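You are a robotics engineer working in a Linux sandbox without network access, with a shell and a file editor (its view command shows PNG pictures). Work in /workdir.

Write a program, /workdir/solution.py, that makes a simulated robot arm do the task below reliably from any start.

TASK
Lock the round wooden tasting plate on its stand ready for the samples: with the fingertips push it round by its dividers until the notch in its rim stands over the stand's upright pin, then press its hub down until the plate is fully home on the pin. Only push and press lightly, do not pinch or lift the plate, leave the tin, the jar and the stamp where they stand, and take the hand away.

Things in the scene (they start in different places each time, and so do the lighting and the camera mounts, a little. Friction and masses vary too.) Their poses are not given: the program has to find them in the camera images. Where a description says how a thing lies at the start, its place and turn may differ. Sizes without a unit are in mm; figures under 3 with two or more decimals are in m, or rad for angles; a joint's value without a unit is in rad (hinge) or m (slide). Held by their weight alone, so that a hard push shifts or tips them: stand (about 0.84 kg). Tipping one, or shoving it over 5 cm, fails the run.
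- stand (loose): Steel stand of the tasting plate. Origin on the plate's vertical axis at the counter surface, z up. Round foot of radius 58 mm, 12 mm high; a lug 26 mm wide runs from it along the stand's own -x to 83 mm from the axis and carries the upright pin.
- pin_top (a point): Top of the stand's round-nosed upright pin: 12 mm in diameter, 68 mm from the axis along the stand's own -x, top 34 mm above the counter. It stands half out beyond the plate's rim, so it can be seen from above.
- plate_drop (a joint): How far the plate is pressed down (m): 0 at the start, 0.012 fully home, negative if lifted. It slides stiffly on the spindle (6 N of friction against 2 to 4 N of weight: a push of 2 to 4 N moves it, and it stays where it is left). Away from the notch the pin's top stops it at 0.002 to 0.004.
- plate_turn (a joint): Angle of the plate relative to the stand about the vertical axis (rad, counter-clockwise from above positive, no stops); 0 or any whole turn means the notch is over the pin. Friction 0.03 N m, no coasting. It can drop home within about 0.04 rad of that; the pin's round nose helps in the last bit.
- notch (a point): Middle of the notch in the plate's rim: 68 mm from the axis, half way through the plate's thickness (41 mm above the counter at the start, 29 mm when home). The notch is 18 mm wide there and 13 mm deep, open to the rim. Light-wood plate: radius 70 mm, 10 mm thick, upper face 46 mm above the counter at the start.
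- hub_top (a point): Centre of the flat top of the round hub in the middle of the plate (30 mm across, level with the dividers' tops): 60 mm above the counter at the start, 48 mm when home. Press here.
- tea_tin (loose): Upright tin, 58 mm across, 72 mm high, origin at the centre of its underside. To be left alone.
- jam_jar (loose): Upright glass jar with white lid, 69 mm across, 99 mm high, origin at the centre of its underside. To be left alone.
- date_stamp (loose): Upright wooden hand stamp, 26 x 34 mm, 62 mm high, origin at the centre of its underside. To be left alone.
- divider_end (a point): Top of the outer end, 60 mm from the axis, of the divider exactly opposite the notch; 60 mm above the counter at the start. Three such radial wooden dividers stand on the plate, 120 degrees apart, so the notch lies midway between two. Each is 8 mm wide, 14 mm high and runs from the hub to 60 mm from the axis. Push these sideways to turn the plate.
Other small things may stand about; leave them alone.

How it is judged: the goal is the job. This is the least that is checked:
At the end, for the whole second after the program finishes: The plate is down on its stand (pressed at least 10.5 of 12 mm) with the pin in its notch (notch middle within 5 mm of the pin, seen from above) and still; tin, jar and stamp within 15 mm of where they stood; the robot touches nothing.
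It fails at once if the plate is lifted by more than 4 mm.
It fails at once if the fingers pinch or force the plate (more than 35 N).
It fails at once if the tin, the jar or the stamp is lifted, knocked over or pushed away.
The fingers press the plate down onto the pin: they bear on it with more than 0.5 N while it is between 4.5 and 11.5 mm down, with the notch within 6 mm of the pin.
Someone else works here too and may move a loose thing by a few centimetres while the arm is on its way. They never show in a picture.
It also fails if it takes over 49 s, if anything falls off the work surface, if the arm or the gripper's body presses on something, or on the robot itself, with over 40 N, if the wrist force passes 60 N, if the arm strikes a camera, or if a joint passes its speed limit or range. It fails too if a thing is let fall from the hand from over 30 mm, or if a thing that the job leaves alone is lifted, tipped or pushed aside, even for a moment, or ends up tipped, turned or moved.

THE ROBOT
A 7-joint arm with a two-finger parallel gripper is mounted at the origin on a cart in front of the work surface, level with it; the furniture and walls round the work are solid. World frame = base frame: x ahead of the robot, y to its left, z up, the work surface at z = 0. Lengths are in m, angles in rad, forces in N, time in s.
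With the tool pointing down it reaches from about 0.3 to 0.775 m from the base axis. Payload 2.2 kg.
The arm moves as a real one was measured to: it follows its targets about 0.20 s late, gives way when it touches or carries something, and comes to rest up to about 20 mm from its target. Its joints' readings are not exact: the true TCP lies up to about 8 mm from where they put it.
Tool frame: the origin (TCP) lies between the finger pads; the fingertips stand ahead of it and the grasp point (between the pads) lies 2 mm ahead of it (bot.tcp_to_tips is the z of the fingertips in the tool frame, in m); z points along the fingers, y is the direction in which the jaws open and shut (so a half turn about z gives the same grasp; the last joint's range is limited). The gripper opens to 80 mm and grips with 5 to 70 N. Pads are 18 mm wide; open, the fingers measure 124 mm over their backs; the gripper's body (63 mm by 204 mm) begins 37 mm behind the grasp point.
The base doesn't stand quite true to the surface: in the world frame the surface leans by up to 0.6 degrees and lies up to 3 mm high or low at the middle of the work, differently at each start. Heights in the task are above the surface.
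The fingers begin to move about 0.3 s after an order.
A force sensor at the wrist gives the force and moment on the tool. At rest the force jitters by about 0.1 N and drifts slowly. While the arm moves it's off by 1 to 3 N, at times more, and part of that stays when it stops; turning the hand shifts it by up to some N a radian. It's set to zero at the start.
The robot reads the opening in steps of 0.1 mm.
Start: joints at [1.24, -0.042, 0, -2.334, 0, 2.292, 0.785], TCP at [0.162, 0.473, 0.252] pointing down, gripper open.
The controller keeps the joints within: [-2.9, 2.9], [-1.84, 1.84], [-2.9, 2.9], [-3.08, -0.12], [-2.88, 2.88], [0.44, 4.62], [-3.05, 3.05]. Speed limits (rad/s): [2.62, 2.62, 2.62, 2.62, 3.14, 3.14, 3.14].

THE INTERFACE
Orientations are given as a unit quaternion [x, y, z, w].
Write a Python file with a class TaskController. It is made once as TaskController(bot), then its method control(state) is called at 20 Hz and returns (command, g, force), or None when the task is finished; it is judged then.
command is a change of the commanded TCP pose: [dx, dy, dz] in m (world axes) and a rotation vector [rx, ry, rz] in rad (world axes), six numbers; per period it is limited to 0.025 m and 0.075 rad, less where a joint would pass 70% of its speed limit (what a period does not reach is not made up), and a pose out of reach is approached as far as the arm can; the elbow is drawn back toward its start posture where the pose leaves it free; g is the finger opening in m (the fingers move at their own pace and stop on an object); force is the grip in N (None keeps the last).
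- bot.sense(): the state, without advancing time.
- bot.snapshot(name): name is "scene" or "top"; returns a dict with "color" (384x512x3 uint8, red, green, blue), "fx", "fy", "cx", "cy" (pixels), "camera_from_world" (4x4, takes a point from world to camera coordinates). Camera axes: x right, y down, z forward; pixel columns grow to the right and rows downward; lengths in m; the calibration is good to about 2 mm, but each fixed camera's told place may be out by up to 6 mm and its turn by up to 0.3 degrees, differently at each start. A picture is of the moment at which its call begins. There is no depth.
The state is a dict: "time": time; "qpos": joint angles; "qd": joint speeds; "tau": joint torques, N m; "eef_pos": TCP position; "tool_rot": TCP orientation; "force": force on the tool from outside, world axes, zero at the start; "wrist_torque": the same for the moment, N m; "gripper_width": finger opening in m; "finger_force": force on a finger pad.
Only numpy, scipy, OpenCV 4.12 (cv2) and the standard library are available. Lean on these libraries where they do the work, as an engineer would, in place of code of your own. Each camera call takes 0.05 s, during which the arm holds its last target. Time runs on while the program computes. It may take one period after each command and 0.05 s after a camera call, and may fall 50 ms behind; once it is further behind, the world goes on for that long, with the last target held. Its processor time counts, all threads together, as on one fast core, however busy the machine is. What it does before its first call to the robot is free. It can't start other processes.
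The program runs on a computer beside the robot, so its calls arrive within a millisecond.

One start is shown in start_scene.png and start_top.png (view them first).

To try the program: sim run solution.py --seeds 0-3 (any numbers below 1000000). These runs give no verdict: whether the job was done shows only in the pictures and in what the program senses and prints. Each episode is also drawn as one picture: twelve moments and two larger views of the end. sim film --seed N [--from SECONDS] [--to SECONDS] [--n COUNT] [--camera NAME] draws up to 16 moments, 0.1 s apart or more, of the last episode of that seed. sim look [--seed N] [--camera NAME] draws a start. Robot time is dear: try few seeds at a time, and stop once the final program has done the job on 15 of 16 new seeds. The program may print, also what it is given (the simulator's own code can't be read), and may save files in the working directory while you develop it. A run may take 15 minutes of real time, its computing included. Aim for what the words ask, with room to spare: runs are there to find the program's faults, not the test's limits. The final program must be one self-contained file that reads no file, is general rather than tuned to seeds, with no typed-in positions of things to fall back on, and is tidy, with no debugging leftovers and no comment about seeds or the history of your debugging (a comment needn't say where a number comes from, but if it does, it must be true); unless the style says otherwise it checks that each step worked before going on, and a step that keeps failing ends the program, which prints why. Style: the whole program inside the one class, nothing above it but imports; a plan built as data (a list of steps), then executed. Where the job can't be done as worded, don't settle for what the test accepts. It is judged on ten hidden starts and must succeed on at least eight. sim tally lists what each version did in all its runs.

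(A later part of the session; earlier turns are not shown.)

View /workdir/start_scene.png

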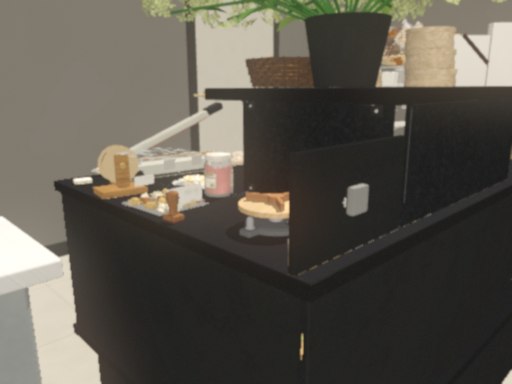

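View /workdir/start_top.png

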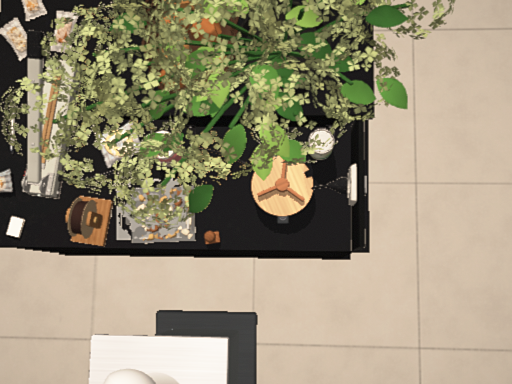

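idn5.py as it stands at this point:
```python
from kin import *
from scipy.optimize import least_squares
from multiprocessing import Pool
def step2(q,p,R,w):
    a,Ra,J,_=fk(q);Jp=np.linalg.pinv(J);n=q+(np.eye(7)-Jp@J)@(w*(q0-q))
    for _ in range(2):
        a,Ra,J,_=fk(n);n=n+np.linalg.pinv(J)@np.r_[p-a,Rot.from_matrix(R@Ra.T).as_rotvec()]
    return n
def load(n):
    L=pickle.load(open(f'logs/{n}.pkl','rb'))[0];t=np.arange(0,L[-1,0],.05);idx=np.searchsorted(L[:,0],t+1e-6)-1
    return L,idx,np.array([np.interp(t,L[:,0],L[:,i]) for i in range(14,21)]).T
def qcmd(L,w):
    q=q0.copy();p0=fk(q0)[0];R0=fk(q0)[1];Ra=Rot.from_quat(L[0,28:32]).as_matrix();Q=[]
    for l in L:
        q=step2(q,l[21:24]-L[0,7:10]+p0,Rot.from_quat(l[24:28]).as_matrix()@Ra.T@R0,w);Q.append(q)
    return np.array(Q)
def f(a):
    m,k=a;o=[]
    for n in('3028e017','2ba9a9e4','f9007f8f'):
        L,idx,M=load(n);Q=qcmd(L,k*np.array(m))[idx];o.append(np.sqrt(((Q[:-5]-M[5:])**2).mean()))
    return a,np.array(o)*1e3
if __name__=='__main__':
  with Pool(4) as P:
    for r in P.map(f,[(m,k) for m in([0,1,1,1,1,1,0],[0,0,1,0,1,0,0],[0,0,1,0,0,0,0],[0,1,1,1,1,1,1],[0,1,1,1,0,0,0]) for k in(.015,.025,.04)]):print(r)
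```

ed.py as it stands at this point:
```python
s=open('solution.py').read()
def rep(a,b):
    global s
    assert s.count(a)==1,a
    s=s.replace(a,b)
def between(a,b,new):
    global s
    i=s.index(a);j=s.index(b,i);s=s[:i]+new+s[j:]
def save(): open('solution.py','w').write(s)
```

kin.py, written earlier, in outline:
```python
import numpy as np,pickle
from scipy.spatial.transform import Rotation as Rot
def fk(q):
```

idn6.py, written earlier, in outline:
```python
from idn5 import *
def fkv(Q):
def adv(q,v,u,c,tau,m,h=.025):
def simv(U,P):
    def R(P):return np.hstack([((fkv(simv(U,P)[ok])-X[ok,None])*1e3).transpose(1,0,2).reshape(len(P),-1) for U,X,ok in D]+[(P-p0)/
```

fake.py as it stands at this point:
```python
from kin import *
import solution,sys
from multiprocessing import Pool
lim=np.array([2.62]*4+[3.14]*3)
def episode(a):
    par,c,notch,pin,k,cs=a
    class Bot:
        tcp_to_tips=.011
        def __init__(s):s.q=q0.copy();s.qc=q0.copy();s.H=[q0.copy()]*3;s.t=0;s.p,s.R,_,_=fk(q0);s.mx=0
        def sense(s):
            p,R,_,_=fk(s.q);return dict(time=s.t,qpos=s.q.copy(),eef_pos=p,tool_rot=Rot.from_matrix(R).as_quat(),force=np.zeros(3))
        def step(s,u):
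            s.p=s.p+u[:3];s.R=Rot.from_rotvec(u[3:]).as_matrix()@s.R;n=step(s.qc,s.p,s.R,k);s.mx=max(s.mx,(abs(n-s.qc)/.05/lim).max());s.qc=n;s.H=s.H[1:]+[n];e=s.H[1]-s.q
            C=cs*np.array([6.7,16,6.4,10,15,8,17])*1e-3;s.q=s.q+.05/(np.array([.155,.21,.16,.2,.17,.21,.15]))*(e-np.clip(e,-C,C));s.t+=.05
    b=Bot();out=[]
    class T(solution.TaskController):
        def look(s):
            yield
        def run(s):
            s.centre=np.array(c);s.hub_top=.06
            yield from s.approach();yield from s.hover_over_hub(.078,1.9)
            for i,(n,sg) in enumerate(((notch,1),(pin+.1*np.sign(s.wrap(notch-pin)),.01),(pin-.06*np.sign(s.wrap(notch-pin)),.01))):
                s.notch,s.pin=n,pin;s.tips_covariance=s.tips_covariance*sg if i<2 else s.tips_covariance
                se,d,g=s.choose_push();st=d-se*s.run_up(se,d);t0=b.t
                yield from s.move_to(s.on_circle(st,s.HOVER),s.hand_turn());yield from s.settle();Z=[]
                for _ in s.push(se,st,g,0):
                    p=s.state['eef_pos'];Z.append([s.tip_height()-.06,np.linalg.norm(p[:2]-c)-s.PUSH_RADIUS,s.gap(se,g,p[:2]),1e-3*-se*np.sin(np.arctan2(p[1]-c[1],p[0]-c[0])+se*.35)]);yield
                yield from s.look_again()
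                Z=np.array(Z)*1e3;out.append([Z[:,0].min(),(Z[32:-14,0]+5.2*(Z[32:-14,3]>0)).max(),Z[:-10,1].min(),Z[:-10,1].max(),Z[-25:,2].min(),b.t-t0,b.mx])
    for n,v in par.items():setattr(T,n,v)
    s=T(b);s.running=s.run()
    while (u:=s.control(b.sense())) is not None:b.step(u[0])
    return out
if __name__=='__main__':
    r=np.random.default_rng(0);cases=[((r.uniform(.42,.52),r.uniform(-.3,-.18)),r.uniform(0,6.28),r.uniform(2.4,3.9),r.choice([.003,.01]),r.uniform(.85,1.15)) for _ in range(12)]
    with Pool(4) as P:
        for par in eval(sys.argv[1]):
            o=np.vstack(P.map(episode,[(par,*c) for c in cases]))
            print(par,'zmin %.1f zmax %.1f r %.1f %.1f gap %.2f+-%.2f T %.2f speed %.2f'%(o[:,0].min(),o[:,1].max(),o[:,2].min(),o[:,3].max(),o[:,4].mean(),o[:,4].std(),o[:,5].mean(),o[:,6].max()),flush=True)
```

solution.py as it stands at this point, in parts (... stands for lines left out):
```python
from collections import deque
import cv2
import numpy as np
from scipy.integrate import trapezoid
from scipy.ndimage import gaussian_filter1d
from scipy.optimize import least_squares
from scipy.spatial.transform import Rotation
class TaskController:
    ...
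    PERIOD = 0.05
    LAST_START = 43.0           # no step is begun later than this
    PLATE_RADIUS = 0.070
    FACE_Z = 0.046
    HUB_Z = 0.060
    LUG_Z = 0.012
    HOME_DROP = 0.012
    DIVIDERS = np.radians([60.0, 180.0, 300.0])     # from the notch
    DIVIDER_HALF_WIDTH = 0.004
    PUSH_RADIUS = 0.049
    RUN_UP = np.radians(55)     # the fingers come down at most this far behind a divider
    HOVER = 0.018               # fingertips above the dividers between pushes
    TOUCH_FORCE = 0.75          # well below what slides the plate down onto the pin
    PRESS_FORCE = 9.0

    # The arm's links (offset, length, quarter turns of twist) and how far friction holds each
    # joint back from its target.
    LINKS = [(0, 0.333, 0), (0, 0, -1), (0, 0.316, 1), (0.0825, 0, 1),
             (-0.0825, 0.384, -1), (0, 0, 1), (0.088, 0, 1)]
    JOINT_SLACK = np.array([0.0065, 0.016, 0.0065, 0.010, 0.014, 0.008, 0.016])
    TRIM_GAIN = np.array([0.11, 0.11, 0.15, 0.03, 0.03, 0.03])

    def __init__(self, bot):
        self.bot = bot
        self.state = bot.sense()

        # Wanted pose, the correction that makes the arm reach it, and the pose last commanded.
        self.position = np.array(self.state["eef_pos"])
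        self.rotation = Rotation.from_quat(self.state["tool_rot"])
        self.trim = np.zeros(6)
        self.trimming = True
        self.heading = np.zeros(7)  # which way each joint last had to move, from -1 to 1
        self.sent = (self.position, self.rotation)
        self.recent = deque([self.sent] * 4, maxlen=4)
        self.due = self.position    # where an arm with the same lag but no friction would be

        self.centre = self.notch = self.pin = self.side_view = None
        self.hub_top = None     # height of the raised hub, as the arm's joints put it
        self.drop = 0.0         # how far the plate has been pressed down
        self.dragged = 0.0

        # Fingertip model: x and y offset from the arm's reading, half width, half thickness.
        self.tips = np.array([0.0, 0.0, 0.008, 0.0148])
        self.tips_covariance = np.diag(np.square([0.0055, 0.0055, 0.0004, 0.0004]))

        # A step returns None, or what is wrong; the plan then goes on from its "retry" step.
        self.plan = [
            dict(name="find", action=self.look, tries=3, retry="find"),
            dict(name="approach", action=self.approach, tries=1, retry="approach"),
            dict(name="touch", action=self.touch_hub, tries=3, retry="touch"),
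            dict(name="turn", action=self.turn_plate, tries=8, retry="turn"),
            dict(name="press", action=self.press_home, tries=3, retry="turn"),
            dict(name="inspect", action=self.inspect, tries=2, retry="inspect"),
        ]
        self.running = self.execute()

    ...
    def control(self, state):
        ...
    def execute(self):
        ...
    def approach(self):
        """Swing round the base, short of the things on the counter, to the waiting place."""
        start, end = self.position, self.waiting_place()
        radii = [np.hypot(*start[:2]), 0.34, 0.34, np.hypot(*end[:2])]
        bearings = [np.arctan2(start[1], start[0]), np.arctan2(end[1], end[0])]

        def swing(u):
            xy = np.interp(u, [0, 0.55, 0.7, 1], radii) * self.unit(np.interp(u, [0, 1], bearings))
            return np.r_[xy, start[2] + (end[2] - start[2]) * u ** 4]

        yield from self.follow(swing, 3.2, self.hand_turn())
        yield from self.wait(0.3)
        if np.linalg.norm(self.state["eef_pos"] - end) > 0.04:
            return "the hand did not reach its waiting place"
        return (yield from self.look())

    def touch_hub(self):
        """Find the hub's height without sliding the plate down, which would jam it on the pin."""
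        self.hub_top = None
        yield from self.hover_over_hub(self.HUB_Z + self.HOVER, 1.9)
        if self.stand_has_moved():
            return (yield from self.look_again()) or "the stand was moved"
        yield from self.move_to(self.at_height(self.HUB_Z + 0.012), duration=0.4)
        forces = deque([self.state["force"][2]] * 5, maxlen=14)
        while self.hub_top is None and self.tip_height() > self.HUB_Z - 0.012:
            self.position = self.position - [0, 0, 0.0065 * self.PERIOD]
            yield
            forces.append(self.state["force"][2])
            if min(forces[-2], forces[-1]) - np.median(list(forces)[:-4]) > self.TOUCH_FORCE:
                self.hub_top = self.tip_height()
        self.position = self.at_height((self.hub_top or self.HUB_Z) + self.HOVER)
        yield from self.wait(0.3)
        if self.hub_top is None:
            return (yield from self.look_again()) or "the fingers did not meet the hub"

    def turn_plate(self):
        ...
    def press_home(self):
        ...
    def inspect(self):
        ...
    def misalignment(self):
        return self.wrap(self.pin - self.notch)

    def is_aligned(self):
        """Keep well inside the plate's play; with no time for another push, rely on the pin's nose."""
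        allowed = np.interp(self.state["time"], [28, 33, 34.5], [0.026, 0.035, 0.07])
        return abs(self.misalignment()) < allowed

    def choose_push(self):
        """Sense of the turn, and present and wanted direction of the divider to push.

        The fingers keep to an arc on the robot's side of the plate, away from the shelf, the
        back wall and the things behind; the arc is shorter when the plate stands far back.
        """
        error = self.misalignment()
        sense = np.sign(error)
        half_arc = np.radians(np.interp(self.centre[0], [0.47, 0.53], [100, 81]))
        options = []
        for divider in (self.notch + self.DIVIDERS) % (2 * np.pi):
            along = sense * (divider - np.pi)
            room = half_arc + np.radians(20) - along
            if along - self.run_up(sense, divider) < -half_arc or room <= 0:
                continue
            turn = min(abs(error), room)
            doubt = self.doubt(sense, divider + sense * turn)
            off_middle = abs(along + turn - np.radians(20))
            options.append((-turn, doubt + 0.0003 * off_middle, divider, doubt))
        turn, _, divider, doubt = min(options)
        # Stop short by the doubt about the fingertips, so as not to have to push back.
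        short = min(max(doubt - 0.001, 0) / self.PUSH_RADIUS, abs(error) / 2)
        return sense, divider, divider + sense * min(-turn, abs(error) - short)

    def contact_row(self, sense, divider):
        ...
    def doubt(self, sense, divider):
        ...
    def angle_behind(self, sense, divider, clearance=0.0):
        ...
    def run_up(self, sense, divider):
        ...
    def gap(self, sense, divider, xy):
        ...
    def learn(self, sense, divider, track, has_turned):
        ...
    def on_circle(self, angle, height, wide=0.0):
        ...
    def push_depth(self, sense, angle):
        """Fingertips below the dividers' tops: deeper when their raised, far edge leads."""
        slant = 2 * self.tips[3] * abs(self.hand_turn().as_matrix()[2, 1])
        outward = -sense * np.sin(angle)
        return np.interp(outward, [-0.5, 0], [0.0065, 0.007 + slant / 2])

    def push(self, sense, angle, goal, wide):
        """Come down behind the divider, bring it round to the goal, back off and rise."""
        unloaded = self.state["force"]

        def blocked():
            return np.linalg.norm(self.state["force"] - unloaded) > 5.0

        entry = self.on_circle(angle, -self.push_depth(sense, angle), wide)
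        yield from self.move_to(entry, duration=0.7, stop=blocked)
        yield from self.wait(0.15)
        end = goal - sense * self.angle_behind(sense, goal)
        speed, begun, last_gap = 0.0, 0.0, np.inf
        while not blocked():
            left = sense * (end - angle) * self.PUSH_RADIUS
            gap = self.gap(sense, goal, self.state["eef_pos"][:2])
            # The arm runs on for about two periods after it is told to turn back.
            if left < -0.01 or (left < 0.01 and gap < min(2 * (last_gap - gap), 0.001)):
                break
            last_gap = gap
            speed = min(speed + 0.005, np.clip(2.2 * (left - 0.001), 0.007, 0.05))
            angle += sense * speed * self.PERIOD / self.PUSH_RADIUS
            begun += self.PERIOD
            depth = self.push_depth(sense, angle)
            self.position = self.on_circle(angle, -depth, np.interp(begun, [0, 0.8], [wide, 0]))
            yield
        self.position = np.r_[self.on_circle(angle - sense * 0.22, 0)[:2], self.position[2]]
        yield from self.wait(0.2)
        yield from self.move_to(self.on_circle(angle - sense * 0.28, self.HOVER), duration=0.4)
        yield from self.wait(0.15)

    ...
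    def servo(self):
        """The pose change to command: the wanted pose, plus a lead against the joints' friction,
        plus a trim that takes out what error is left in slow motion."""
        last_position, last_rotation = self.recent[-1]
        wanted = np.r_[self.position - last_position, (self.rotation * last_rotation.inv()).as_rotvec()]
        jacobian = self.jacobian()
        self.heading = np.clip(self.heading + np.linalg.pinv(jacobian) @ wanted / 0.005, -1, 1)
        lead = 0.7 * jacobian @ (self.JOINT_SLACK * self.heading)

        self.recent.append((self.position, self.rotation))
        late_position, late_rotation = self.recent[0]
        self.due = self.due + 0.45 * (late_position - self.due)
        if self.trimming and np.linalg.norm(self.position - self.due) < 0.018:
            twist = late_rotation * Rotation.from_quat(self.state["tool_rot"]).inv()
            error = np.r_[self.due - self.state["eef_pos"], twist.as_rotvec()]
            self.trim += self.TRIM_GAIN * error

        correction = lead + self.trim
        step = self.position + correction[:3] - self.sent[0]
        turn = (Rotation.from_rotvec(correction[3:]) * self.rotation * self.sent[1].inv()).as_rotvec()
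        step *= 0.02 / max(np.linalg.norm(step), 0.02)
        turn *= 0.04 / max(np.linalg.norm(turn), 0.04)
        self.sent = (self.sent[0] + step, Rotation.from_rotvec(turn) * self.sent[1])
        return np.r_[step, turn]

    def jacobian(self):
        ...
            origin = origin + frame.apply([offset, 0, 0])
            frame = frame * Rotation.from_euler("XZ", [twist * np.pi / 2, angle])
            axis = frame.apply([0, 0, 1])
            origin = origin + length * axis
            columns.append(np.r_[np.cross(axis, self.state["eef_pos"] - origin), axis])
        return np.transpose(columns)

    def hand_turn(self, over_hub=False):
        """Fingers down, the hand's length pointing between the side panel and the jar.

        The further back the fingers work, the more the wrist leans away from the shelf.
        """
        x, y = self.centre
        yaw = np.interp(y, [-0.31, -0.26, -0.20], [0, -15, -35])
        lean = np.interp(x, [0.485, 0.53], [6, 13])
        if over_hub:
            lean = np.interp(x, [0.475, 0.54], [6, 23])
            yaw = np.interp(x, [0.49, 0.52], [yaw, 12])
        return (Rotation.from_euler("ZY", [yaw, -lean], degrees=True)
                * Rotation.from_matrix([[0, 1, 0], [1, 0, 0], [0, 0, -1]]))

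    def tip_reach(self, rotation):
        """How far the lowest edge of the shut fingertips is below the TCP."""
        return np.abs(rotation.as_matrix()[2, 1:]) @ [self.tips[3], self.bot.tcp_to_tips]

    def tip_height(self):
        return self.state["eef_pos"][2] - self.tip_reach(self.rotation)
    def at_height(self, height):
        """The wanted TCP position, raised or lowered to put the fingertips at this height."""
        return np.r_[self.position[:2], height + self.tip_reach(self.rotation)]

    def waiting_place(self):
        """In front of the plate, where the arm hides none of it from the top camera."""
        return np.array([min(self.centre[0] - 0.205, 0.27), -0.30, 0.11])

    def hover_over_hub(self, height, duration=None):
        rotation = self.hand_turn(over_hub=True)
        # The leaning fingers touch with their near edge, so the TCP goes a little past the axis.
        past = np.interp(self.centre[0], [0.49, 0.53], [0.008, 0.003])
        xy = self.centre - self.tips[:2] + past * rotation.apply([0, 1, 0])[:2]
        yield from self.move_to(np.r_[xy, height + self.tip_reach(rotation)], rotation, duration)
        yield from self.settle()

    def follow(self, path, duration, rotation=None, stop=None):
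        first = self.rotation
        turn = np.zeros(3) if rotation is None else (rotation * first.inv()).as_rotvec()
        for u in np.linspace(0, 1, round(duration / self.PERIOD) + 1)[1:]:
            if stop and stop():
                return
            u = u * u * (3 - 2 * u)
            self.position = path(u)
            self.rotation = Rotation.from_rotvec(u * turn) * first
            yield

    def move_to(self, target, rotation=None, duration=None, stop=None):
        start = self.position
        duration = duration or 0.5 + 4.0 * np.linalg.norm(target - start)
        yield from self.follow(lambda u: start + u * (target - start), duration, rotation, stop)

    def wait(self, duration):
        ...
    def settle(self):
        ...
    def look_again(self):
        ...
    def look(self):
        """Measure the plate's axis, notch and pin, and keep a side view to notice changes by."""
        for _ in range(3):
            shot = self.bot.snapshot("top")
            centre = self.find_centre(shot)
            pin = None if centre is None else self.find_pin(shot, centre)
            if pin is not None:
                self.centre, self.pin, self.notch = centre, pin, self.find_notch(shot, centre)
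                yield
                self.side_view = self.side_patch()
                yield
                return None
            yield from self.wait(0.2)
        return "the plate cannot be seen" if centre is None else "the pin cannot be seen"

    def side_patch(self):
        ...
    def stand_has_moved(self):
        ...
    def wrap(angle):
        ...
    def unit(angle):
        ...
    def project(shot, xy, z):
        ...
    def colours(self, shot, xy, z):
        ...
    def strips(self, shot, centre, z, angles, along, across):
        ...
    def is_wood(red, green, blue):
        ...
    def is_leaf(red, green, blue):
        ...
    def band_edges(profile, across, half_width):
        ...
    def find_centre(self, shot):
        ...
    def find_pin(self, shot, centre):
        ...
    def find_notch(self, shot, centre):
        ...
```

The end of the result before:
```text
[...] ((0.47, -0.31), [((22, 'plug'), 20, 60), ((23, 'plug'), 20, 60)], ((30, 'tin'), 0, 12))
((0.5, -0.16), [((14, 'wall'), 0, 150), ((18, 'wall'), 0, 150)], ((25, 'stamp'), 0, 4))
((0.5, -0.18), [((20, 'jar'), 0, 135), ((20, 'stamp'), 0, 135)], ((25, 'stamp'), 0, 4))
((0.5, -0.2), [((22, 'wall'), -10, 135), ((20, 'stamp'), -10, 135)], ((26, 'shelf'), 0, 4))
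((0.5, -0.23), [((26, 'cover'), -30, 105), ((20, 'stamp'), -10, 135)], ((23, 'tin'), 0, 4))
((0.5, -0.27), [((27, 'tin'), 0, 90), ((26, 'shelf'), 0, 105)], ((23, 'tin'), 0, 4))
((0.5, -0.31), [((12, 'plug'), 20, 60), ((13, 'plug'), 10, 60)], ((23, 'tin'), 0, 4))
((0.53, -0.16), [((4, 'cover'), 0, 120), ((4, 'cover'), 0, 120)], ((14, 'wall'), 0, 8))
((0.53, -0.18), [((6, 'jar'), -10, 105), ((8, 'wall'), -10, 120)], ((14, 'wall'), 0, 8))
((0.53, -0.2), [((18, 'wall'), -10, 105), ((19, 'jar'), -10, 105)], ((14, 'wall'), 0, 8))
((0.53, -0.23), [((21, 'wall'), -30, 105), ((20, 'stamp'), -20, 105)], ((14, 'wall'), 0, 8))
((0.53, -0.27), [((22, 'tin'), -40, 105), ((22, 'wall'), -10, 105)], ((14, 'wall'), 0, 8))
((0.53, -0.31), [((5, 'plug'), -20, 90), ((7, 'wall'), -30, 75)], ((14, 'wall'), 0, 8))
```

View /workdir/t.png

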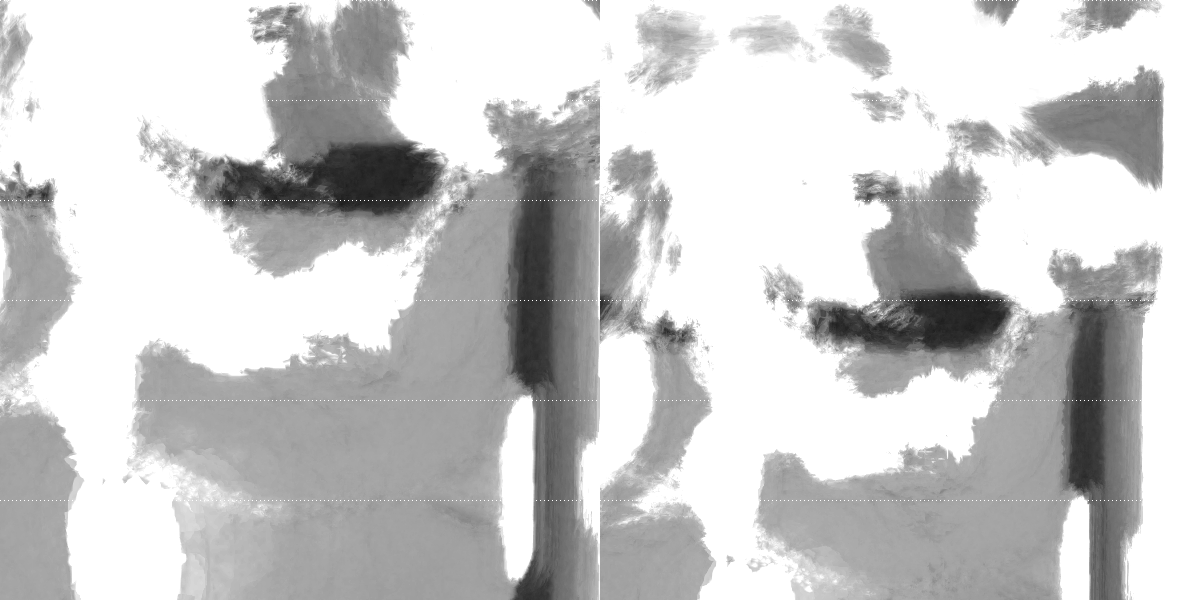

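```bash
cd /workdir; cat > k3.py <<'E'
from idn5 import *
W=np.array([0,1,1,1,1,1,0]);FL=Rot.from_euler('z',np.pi)
def go(q,f,T,Rf,k):
    n=int(T/.05);m=0;Q=[]
    for i in range(1,n+1):
        u=i/n;u=u*u*(3-2*u);w=step2(q,np.array(f(u)),Rf(u).as_matrix(),k*W);m=max(m,(abs(w-q)/.05/lim).max());q=w;Q.append(q)
    return q,round(m,2),np.array(Q)
pol=lambda p:np.array([np.hypot(*p[:2]),np.arctan2(p[1],p[0]),p[2]])
def run(a):
    r0,zm,T,u1=a;o=[]
    for k in(.018,.025):
      for c in((.42,-.22),(.53,-.22)):
        park=np.array([min(c[0]-.225,.25),-.36,.13]);A,B=pol(fk(q0)[0]),pol(park);R=RW(-10,4)*FL;R0=Rot.from_matrix(fk(q0)[1])
        def f(u):
            t=A[1]+(B[1]-A[1])*u;r=np.interp(u,[0,.45,u1,1],[A[0],r0,r0,B[0]]);return [r*np.cos(t),r*np.sin(t),np.interp(u,[0,.4,.7,1],[A[2],zm,zm,B[2]])]
        rv=(R*R0.inv()).as_rotvec()
        q,m,Q=go(q0,f,T,lambda u:Rot.from_rotvec(u*rv)*R0,k);qp=q
        q,m2,Q2=go(q,lambda u:park+u*(np.r_[c,.09]-park),1.6,lambda u:R,k)
        o.append('m %.2f %.2f q3min %.2f q2 %.2f q3 %.2f -> %.2f q7 %.2f'%(m,m2,Q[:,2].min(),qp[1],qp[2],q[2],q[6]))
    return a,rv.round(2),o
if __name__=='__main__':
  with Pool(4) as P:
    for a,rv,o in P.map(run,[(r,z,3.6,u1) for r in(.34,.38,.42) for z in(.25,.19) for u1 in(.6,.75)]):print(a,rv,*o,sep='\n    ')
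E
OMP_NUM_THREADS=1 python3 k3.py
```

```text
(0.34, 0.25, 3.6, 0.6)
    [ 0.10 -0.03 -2.98]
    m 0.34 0.16 q3min -0.75 q2 -0.02 q3 -0.73 -> -0.28 q7 1.84
    m 0.33 0.19 q3min -0.69 q2 0.06 q3 -0.66 -> -0.27 q7 1.93
    m 0.35 0.16 q3min -0.66 q2 -0.02 q3 -0.64 -> -0.19 q7 1.89
    m 0.34 0.19 q3min -0.62 q2 0.06 q3 -0.58 -> -0.19 q7 1.98
(0.34, 0.25, 3.6, 0.75)
    [ 0.10 -0.03 -2.98]
    m 0.34 0.16 q3min -0.74 q2 -0.02 q3 -0.72 -> -0.27 q7 1.84
    m 0.34 0.19 q3min -0.68 q2 0.06 q3 -0.65 -> -0.26 q7 1.94
    m 0.35 0.16 q3min -0.65 q2 -0.02 q3 -0.63 -> -0.19 q7 1.89
    m 0.34 0.19 q3min -0.61 q2 0.06 q3 -0.57 -> -0.19 q7 1.98
(0.34, 0.19, 3.6, 0.6)
    [ 0.10 -0.03 -2.98]
    m 0.36 0.16 q3min -0.73 q2 -0.02 q3 -0.72 -> -0.27 q7 1.84
    m 0.35 0.19 q3min -0.68 q2 0.06 q3 -0.66 -> -0.27 q7 1.93
    m 0.37 0.16 q3min -0.66 q2 -0.02 q3 -0.63 -> -0.19 q7 1.89
    m 0.35 0.19 q3min -0.62 q2 0.06 q3 -0.58 -> -0.19 q7 1.98
(0.34, 0.19, 3.6, 0.75)
    [ 0.10 -0.03 -2.98]
    m 0.36 0.16 q3min -0.72 q2 -0.02 q3 -0.71 -> -0.26 q7 1.85
    m 0.35 0.19 q3min -0.67 q2 0.06 q3 -0.64 -> -0.26 q7 1.94
    m 0.37 0.16 q3min -0.65 q2 -0.02 q3 -0.62 -> -0.18 q7 1.89
    m 0.35 0.19 q3min -0.60 q2 0.06 q3 -0.57 -> -0.19 q7 1.99
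(0.38, 0.25, 3.6, 0.6)
    [ 0.10 -0.03 -2.98]
    m 0.31 0.16 q3min -0.78 q2 -0.03 q3 -0.76 -> -0.30 q7 1.83
    m 0.30 0.19 q3min -0.73 q2 0.06 q3 -0.70 -> -0.29 q7 1.92
    m 0.32 0.16 q3min -0.70 q2 -0.02 q3 -0.67 -> -0.21 q7 1.88
    m 0.30 0.19 q3min -0.66 q2 0.06 q3 -0.61 -> -0.21 q7 1.97
(0.38, 0.25, 3.6, 0.75)
    [ 0.10 -0.03 -2.98]
    m 0.31 0.16 q3min -0.78 q2 -0.03 q3 -0.76 -> -0.30 q7 1.83
    m 0.30 0.19 q3min -0.72 q2 0.06 q3 -0.69 -> -0.28 q7 1.92
    m 0.32 0.16 q3min -0.70 q2 -0.02 q3 -0.67 -> -0.21 q7 1.88
    m 0.30 0.19 q3min -0.65 q2 0.06 q3 -0.61 -> -0.21 q7 1.97
(0.38, 0.19, 3.6, 0.6)
    [ 0.10 -0.03 -2.98]
    m 0.31 0.16 q3min -0.78 q2 -0.03 q3 -0.76 -> -0.30 q7 1.83
    m 0.30 0.19 q3min -0.73 q2 0.06 q3 -0.70 -> -0.29 q7 1.92
    m 0.32 0.16 q3min -0.70 q2 -0.02 q3 -0.67 -> -0.21 q7 1.87
    m 0.30 0.19 q3min -0.66 q2 0.06 q3 -0.63 -> -0.22 q7 1.97
(0.38, 0.19, 3.6, 0.75)
    [ 0.10 -0.03 -2.98]
    m 0.31 0.16 q3min -0.78 q2 -0.03 q3 -0.76 -> -0.30 q7 1.83
    m 0.30 0.19 q3min -0.72 q2 0.06 q3 -0.70 -> -0.29 q7 1.92
    m 0.32 0.16 q3min -0.70 q2 -0.02 q3 -0.67 -> -0.21 q7 1.88
    m 0.30 0.19 q3min -0.66 q2 0.06 q3 -0.62 -> -0.21 q7 1.97
(0.42, 0.25, 3.6, 0.6)
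    [ 0.10 -0.03 -2.98]
    m 0.27 0.17 q3min -0.81 q2 -0.03 q3 -0.79 -> -0.32 q7 1.82
    m 0.26 0.19 q3min -0.76 q2 0.07 q3 -0.73 -> -0.30 q7 1.91
    m 0.28 0.17 q3min -0.73 q2 -0.02 q3 -0.70 -> -0.22 q7 1.87
    m 0.27 0.19 q3min -0.69 q2 0.06 q3 -0.64 -> -0.22 q7 1.96
(0.42, 0.25, 3.6, 0.75)
    [ 0.10 -0.03 -2.98]
    m 0.27 0.17 q3min -0.81 q2 -0.03 q3 -0.79 -> -0.32 q7 1.82
    m 0.26 0.19 q3min -0.76 q2 0.07 q3 -0.73 -> -0.30 q7 1.91
    m 0.28 0.17 q3min -0.73 q2 -0.02 q3 -0.70 -> -0.23 q7 1.87
    m 0.27 0.19 q3min -0.69 q2 0.06 q3 -0.64 -> -0.22 q7 1.96
(0.42, 0.19, 3.6, 0.6)
    [ 0.10 -0.03 -2.98]
    m 0.26 0.17 q3min -0.82 q2 -0.03 q3 -0.80 -> -0.32 q7 1.82
    m 0.25 0.19 q3min -0.77 q2 0.07 q3 -0.74 -> -0.31 q7 1.90
    m 0.27 0.17 q3min -0.75 q2 -0.02 q3 -0.71 -> -0.23 q7 1.86
    m 0.26 0.19 q3min -0.70 q2 0.06 q3 -0.66 -> -0.23 q7 1.96
(0.42, 0.19, 3.6, 0.75)
    [ 0.10 -0.03 -2.98]
    m 0.26 0.17 q3min -0.82 q2 -0.03 q3 -0.80 -> -0.32 q7 1.82
    m 0.25 0.19 q3min -0.77 q2 0.07 q3 -0.74 -> -0.31 q7 1.91
    m 0.27 0.17 q3min -0.75 q2 -0.02 q3 -0.71 -> -0.23 q7 1.86
    m 0.26 0.19 q3min -0.70 q2 0.06 q3 -0.66 -> -0.23 q7 1.96
```

```bash
cd /workdir; python3 - <<'E'
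from ed import *
between("    def hand_turn","    def tip_reach",'''    def hand_turn(self):
        """Fingers down, the hand's length pointing ahead between the side panel and the jar.

        The hand is turned so that the wrist's housing faces the robot and not the shelf, and it
        leans back a little, more so near the back wall.
        """
        x, y = self.centre
        yaw = np.interp(y, [-0.30, -0.26, -0.20, -0.17], [3, -10, -10, -2])
        lean = np.interp(x, [0.51, 0.545], [4, 9])
        return (Rotation.from_euler("ZY", [yaw, -lean], degrees=True)
                * Rotation.from_matrix([[0, -1, 0], [-1, 0, 0], [0, 0, -1]]))

''')
between("    def hover_over_hub","    def follow",'''    def hover_over_hub(self, height):
        # The leaning fingers touch with their near edge, so the TCP goes a little past the axis.
        past = np.interp(self.centre[0], [0.50, 0.53], [0.007, 0.002])
        xy = self.centre - self.tips[:2] + [past, 0]
        yield from self.move_to(np.r_[xy, height + self.tip_reach(self.hand_turn())], self.hand_turn())
        yield from self.settle()

''')
rep("self.HUB_Z + self.HOVER, 1.9","self.HUB_Z + self.HOVER")
rep("min(self.centre[0] - 0.205, 0.27), -0.30, 0.11","min(self.centre[0] - 0.22, 0.27), -0.34, 0.125")
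rep("0.5 + 4.0 * np","0.5 + 3.3 * np")
rep("0.04 / max(np.linalg.norm(turn), 0.04)","0.072 / max(np.linalg.norm(turn), 0.072)")
between("        radii = [np.hypot(*start","    def touch_hub",'''        radii = [np.hypot(*start[:2]), 0.36, 0.36, np.hypot(*end[:2])]
        bearings = [np.arctan2(start[1], start[0]), np.arctan2(end[1], end[0])]

        def swing(u):
            xy = np.interp(u, [0, 0.5, 0.7, 1], radii) * self.unit(np.interp(u, [0, 1], bearings))
            return np.r_[xy, start[2] + (end[2] - start[2]) * u ** 5]

        yield from self.follow(swing, 3.3, self.hand_turn())
        yield from self.wait(0.1)
        if np.linalg.norm(self.state["eef_pos"] - end) > 0.05:
            return "the hand did not reach its waiting place"

''')
rep('''            dict(name="touch"''','''            dict(name="recheck", action=self.look_again, tries=3, retry="recheck"),
            dict(name="touch"''')
rep('''            pin = None if centre is None else self.find_pin(shot, centre)
            if pin is not None:
                self.centre, self.pin, self.notch = centre, pin, self.find_notch(shot, centre)
''','''            pin = None
            if centre is not None:
                self.centre, pin = centre, self.find_pin(shot, centre)
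            if pin is not None:
                self.pin, self.notch = pin, self.find_notch(shot, centre)
''')
between("    def choose_push","            turn = min(abs(error), room)",'''    def free_arc(self):
        """The directions from the axis between which the fingers may work.

        Beyond them the hand's body would come near the back wall, the covered tray and the jar
        on the left, or the socket on the right.
        """
        x, y = self.centre
        back = np.degrees(np.arccos(np.clip((0.528 - x) / self.PUSH_RADIUS, -1, 1)))
        first = max(back, np.interp(y, [-0.30, -0.26, -0.22, -0.20, -0.16], [65, 80, 112, 132, 155]))
        last = min(360 - back, np.interp(y, [-0.30, -0.28, -0.22], [235, 285, 315]))
        lacking = max(160 - (last - first), 0)      # any narrower and no divider may be in reach
        return np.radians([first - lacking / 2, last + lacking / 2])

    def choose_push(self):
        """Sense of the turn, and present and wanted direction of the divider to push."""
        error = self.misalignment()
        sense = np.sign(error)
        arc = self.free_arc()
        middle, half_arc = arc.mean(), np.ptp(arc) / 2
        options = []
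        for divider in self.notch + self.DIVIDERS:
            along = sense * self.wrap(divider - middle)
            room = half_arc + np.radians(20) - along
            if along - self.run_up(sense, divider) < -half_arc or room <= 0:
                continue
''')
rep("self.due = self.due + 0.45 *","self.due = self.due + self.LAG *")
rep("lead = 0.7 *","lead = self.GAM *");rep("/ 0.005, -1","/ self.EPS, -1")
rep("self.due) < 0.018","self.due) < self.GATE")
rep("    TRIM_GAIN =","    LAG=.45;GAM=.7;EPS=.005;GATE=.018;TD=.7;TW=.15\n    TRIM_GAIN =")
rep("duration=0.7, stop=blocked)\n        yield from self.wait(0.15)","duration=self.TD, stop=blocked)\n        yield from self.wait(self.TW)")
rep("[0.0065, 0.016, 0.0065, 0.010, 0.014, 0.008, 0.016]","[0.006, 0.016, 0.004, 0.013, 0.014, 0.008, 0.016]")
save()
f=open('fake.py').read()
f=f.replace("from kin import *","from idn6 import *")
a=f.index("            s.p=s.p+u[:3]");b=f.index("    b=Bot()")
f=f[:a]+'''            s.p=s.p+u[:3];s.R=Rot.from_rotvec(u[3:]).as_matrix()@s.R;n=step2(s.qc,s.p,s.R,k*np.array([0,1,1,1,1,1,0]));s.mx=max(s.mx,(abs(n-s.qc)/.05/lim).max());s.qc=n
            for _ in range(2):
                s.H=s.H[1:]+[n];s.q,s.v=adv(s.q,s.v,.3*s.H[-4]+.7*s.H[-5]+np.array([1,-6,-4,-2,-7,-6,4])*1e-3,cs*np.array([6,16,4,13,14,8,17])*1e-3,np.array([.125,.185,.15,.155,.16,.2,.125]),np.array([.01,.012,.005,.006,.008,.018,.005]))
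            s.t+=.05
'''+f[b:]
f=f.replace("s.H=[q0.copy()]*3;","s.H=[q0.copy()]*6;s.v=0*q0;").replace("hover_over_hub(.078,1.9)","hover_over_hub(.078)").replace("r.choice([.003,.01]),r.uniform(.85,1.15)","r.choice([.022,.027]),r.uniform(.75,1.25,7)").replace("+5.2*","+2.1*").replace("range(12)]","range(16)]").replace("r.uniform(-.3,-.18)","r.uniform(-.31,-.17)")
open('fake.py','w').write(f)
E
export OMP_NUM_THREADS=1; python3 fake.py "[dict(GAM=g,LAG=l,TRIM_GAIN=np.array([k,k,k,.03,.03,.03]),GATE=.02) for g in (0,.6,.9) for l in (.45,.3) for k in (.06,.11)]"
```

```text
{'GAM': 0, 'LAG': 0.45, 'TRIM_GAIN': array([0.06, 0.06, 0.06, 0.03, 0.03, 0.03]), 'GATE': 0.02} zmin -20.7 zmax -0.4 r -7.1 11.1 gap -0.13+-0.74 T 6.67 speed 0.37
{'GAM': 0, 'LAG': 0.45, 'TRIM_GAIN': array([0.11, 0.11, 0.11, 0.03, 0.03, 0.03]), 'GATE': 0.02} zmin -22.7 zmax 5.0 r -5.2 10.1 gap -0.10+-0.38 T 6.40 speed 0.37
{'GAM': 0, 'LAG': 0.3, 'TRIM_GAIN': array([0.06, 0.06, 0.06, 0.03, 0.03, 0.03]), 'GATE': 0.02} zmin -19.9 zmax -1.2 r -7.3 9.0 gap -0.11+-0.59 T 6.91 speed 0.37
{'GAM': 0, 'LAG': 0.3, 'TRIM_GAIN': array([0.11, 0.11, 0.11, 0.03, 0.03, 0.03]), 'GATE': 0.02} zmin -21.9 zmax 4.8 r -6.2 10.6 gap -0.11+-0.31 T 6.69 speed 0.37
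{'GAM': 0.6, 'LAG': 0.45, 'TRIM_GAIN': array([0.06, 0.06, 0.06, 0.03, 0.03, 0.03]), 'GATE': 0.02} zmin -16.4 zmax 0.5 r -4.5 6.2 gap -0.03+-0.15 T 6.47 speed 0.43
{'GAM': 0.6, 'LAG': 0.45, 'TRIM_GAIN': array([0.11, 0.11, 0.11, 0.03, 0.03, 0.03]), 'GATE': 0.02} zmin -15.8 zmax 2.9 r -4.9 6.4 gap -0.04+-0.19 T 6.42 speed 0.42
{'GAM': 0.6, 'LAG': 0.3, 'TRIM_GAIN': array([0.06, 0.06, 0.06, 0.03, 0.03, 0.03]), 'GATE': 0.02} zmin -15.4 zmax 0.3 r -4.5 5.3 gap -0.05+-0.15 T 6.59 speed 0.43
{'GAM': 0.6, 'LAG': 0.3, 'TRIM_GAIN': array([0.11, 0.11, 0.11, 0.03, 0.03, 0.03]), 'GATE': 0.02} zmin -15.9 zmax 0.9 r -4.7 5.5 gap -0.02+-0.17 T 6.53 speed 0.42
{'GAM': 0.9, 'LAG': 0.45, 'TRIM_GAIN': array([0.06, 0.06, 0.06, 0.03, 0.03, 0.03]), 'GATE': 0.02} zmin -15.0 zmax -1.4 r -4.4 6.3 gap -0.06+-0.18 T 6.44 speed 0.48
{'GAM': 0.9, 'LAG': 0.45, 'TRIM_GAIN': array([0.11, 0.11, 0.11, 0.03, 0.03, 0.03]), 'GATE': 0.02} zmin -16.0 zmax 0.6 r -8.8 7.7 gap -0.04+-0.24 T 6.52 speed 0.48
{'GAM': 0.9, 'LAG': 0.3, 'TRIM_GAIN': array([0.06, 0.06, 0.06, 0.03, 0.03, 0.03]), 'GATE': 0.02} zmin -13.1 zmax -1.5 r -4.3 5.3 gap -0.07+-0.18 T 6.56 speed 0.48
{'GAM': 0.9, 'LAG': 0.3, 'TRIM_GAIN': array([0.11, 0.11, 0.11, 0.03, 0.03, 0.03]), 'GATE': 0.02} zmin -14.8 zmax -0.2 r -10.2 6.7 gap -0.05+-0.20 T 6.68 speed 0.48
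```

```bash
cd /workdir; python3 - <<'E'
from ed import *
rep("LAG=.45;","KZ=.06;KI=.06;KR=.03;PZ=0;INC=0;V=.05;AC=.005;D0=.0065;D1=.007;inc=np.zeros(6);LAG=.45;")
rep("            self.trim += self.TRIM_GAIN * error\n","            self.inc = np.array([self.KI,self.KI,self.KZ]+[self.KR]*3) * error;self.trim+=self.inc\n")
rep("@ wanted /","@ (wanted+self.INC*self.inc) /")
rep("        self.recent.append((self.position, self.rotation))\n","        self.recent.append((self.position, self.rotation));self.inc=np.zeros(6)\n")
rep("correction = lead + self.trim\n","correction = lead + self.trim\n        correction[2]+=self.PZ*(self.due[2]-self.state['eef_pos'][2])*self.trimming\n")
rep("speed + 0.005","speed + self.AC");rep("0.007, 0.05)","0.007, self.V)");rep("[0.0065, 0.007 + slant / 2]","[self.D0, self.D1 + slant / 2]")
save()
E
cat > opt.py <<'E'
from fake import *
r=np.random.default_rng(0);cases=[((r.uniform(.42,.53),r.uniform(-.31,-.17)),r.uniform(0,6.28),r.uniform(2.4,3.9),r.choice([.022,.027]),r.uniform(.8,1.2,7)) for _ in range(20)]
x0=dict(GAM=.9,EPS=.003,LAG=.3,KI=.06,KZ=.06,KR=.03,PZ=.1,INC=.3,V=.045,AC=.005,D0=.0065,D1=.007,GATE=.02)
sd=dict(GAM=.08,EPS=.0015,LAG=.04,KI=.02,KZ=.025,KR=.015,PZ=.15,INC=.4,V=.008,AC=.002,D0=.0007,D1=.0007,GATE=.006)
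lo=dict(EPS=.0007,V=.03,AC=.002,GATE=.006,KI=.04,KZ=.04);hi=dict(PZ=.5,GAM=1,INC=1)
def ev(P,par):
    o=np.vstack(P.map(episode,[(par,*c) for c in cases]))
    c=(np.maximum(-o[:,0]-10,0)**2).mean()+(np.maximum(o[:,1]+4,0)**2).mean()+.3*(np.maximum(-o[:,2]-3,0)**2+np.maximum(o[:,3]-3,0)**2).mean()+5*(o[:,4]**2).mean()+1.5*(o[:,5].mean()-6.4)
    return c,'zmin %.1f zmax %.1f r %.1f %.1f gap %.2f+-%.2f T %.2f'%(o[:,0].min(),o[:,1].max(),o[:,2].min(),o[:,3].max(),o[:,4].mean(),o[:,4].std(),o[:,5].mean())
with Pool(4) as P:
    b,t=ev(P,x0);print(b,t)
    for i in range(160):
        x={k:round(float(np.clip(v+sd[k]*r.normal()*(r.random()<.3),lo.get(k,0),hi.get(k,9))),4) for k,v in x0.items()};c,t=ev(P,x)
        if c<b:b,x0=c,x;print(i,round(c,2),t,x,flush=True)
E
OMP_NUM_THREADS=1 python3 opt.py
```

```text
1.4117025052865375 zmin -12.1 zmax -2.3 r -3.8 5.4 gap -0.03+-0.13 T 6.50
3 1.18 zmin -11.9 zmax -2.3 r -4.2 5.3 gap -0.03+-0.15 T 6.52 {'GAM': 0.9, 'EPS': 0.003, 'LAG': 0.2748, 'KI': 0.0682, 'KZ': 0.06, 'KR': 0.03, 'PZ': 0.1265, 'INC': 0.3, 'V': 0.045, 'AC': 0.005, 'D0': 0.0067, 'D1': 0.0069, 'GATE': 0.02}
4 1.06 zmin -11.9 zmax -2.5 r -4.2 5.6 gap -0.05+-0.20 T 6.51 {'GAM': 0.9, 'EPS': 0.003, 'LAG': 0.2748, 'KI': 0.0682, 'KZ': 0.04, 'KR': 0.03, 'PZ': 0.1265, 'INC': 0.4113, 'V': 0.045, 'AC': 0.005, 'D0': 0.0067, 'D1': 0.0069, 'GATE': 0.02}
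8 0.78 zmin -12.1 zmax -1.9 r -3.7 6.0 gap -0.07+-0.16 T 6.43 {'GAM': 0.9, 'EPS': 0.003, 'LAG': 0.3291, 'KI': 0.0682, 'KZ': 0.04, 'KR': 0.03, 'PZ': 0.1265, 'INC': 0.4539, 'V': 0.045, 'AC': 0.0059, 'D0': 0.0067, 'D1': 0.0063, 'GATE': 0.02}
9 0.64 zmin -12.0 zmax -2.4 r -4.3 6.3 gap -0.08+-0.16 T 6.41 {'GAM': 0.963, 'EPS': 0.003, 'LAG': 0.375, 'KI': 0.0682, 'KZ': 0.04, 'KR': 0.03, 'PZ': 0.1265, 'INC': 0.4539, 'V': 0.045, 'AC': 0.0059, 'D0': 0.0067, 'D1': 0.0063, 'GATE': 0.02}
15 0.52 zmin -11.6 zmax -2.6 r -4.8 6.4 gap -0.07+-0.20 T 6.39 {'GAM': 0.963, 'EPS': 0.003, 'LAG': 0.3743, 'KI': 0.0549, 'KZ': 0.04, 'KR': 0.03, 'PZ': 0.3601, 'INC': 0.4926, 'V': 0.045, 'AC': 0.0059, 'D0': 0.0067, 'D1': 0.0063, 'GATE': 0.02}
17 0.47 zmin -11.6 zmax -2.6 r -4.2 6.3 gap -0.08+-0.20 T 6.37 {'GAM': 0.963, 'EPS': 0.003, 'LAG': 0.3743, 'KI': 0.0773, 'KZ': 0.04, 'KR': 0.03, 'PZ': 0.3812, 'INC': 0.4926, 'V': 0.045, 'AC': 0.0059, 'D0': 0.0067, 'D1': 0.0063, 'GATE': 0.02}
21 0.43 zmin -11.3 zmax -2.4 r -3.9 6.2 gap -0.08+-0.17 T 6.37 {'GAM': 0.9269, 'EPS': 0.003, 'LAG': 0.3743, 'KI': 0.0879, 'KZ': 0.04, 'KR': 0.03, 'PZ': 0.3812, 'INC': 0.4926, 'V': 0.045, 'AC': 0.0059, 'D0': 0.0067, 'D1': 0.0062, 'GATE': 0.02}
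25 0.43 zmin -11.3 zmax -2.4 r -3.7 6.2 gap -0.07+-0.19 T 6.35 {'GAM': 0.9269, 'EPS': 0.0029, 'LAG': 0.3605, 'KI': 0.0879, 'KZ': 0.04, 'KR': 0.03, 'PZ': 0.3812, 'INC': 0.4926, 'V': 0.045, 'AC': 0.0072, 'D0': 0.0069, 'D1': 0.0062, 'GATE': 0.017}
26 0.42 zmin -11.3 zmax -2.0 r -4.2 6.5 gap -0.08+-0.17 T 6.31 {'GAM': 0.9269, 'EPS': 0.0029, 'LAG': 0.4139, 'KI': 0.1037, 'KZ': 0.04, 'KR': 0.0387, 'PZ': 0.3812, 'INC': 0.4926, 'V': 0.045, 'AC': 0.0072, 'D0': 0.0066, 'D1': 0.0058, 'GATE': 0.017}
28 0.4 zmin -11.1 zmax -1.9 r -4.2 6.6 gap -0.09+-0.18 T 6.27 {'GAM': 0.9269, 'EPS': 0.0029, 'LAG': 0.4161, 'KI': 0.1037, 'KZ': 0.04, 'KR': 0.0387, 'PZ': 0.3812, 'INC': 0.4926, 'V': 0.0495, 'AC': 0.0072, 'D0': 0.0063, 'D1': 0.0058, 'GATE': 0.017}
33 0.35 zmin -11.0 zmax -2.0 r -4.2 6.8 gap -0.07+-0.19 T 6.24 {'GAM': 0.9269, 'EPS': 0.0029, 'LAG': 0.4161, 'KI': 0.078, 'KZ': 0.04, 'KR': 0.0387, 'PZ': 0.4371, 'INC': 0.4926, 'V': 0.0495, 'AC': 0.0104, 'D0': 0.0063, 'D1': 0.0058, 'GATE': 0.017}
45 0.34 zmin -11.7 zmax -2.3 r -4.2 6.7 gap -0.05+-0.19 T 6.25 {'GAM': 0.9269, 'EPS': 0.0029, 'LAG': 0.4161, 'KI': 0.078, 'KZ': 0.04, 'KR': 0.0584, 'PZ': 0.4371, 'INC': 0.4926, 'V': 0.0495, 'AC': 0.0104, 'D0': 0.007, 'D1': 0.0061, 'GATE': 0.017}
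51 0.31 zmin -11.4 zmax -2.3 r -4.2 6.7 gap -0.05+-0.19 T 6.25 {'GAM': 0.9269, 'EPS': 0.0029, 'LAG': 0.4161, 'KI': 0.078, 'KZ': 0.04, 'KR': 0.0584, 'PZ': 0.4723, 'INC': 0.4926, 'V': 0.0495, 'AC': 0.0104, 'D0': 0.0068, 'D1': 0.0061, 'GATE': 0.017}
multiprocessing.pool.RemoteTraceback: 
"""
Traceback (most recent call last):
  File "/workdir/fake.py", line 34, in episode
    while (u:=s.control(b.sense())) is not None:b.step(u[0])
              ~~~~~~~~~^^^^^^^^^^^
  File "/workdir/solution.py", line 84, in control
    next(self.running)
    ~~~~^^^^^^^^^^^^^^
  File "/workdir/fake.py", line 31, in run
    Z=np.array(Z)*1e3;out.append([Z[:,0].min(),(Z[32:-14,0]+2.1*(Z[32:-14,3]>0)).max(),Z[:-10,1].min(),Z[:-10,1].max(),Z[-25:,2].min(),b.t-t0,b.mx])
                                               ~~~~~~~~~~~~~~~~~~~~~~~~~~~~~~~~~~~~~^^
ValueError: zero-size array to reduction operation maximum which has no identity
"""

The above exception was the direct cause of the following exception:

Traceback (most recent call last):
  File "/workdir/opt.py", line 13, in <module>
    x={k:round(float(np.clip(v+sd[k]*r.normal()*(r.random()<.3),lo.get(k,0),hi.get(k,9))),4) for k,v in x0.items()};c,t=ev(P,x)
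                                                                                                                        ~~^^^^^
  File "/workdir/opt.py", line 7, in ev
    o=np.vstack(P.map(episode,[(par,*c) for c in cases]))
                ~~~~~^^^^^^^^^^^^^^^^^^^^^^^^^^^^^^^^^^^
ValueError: zero-size array to reduction operation maximum which has no identity
```

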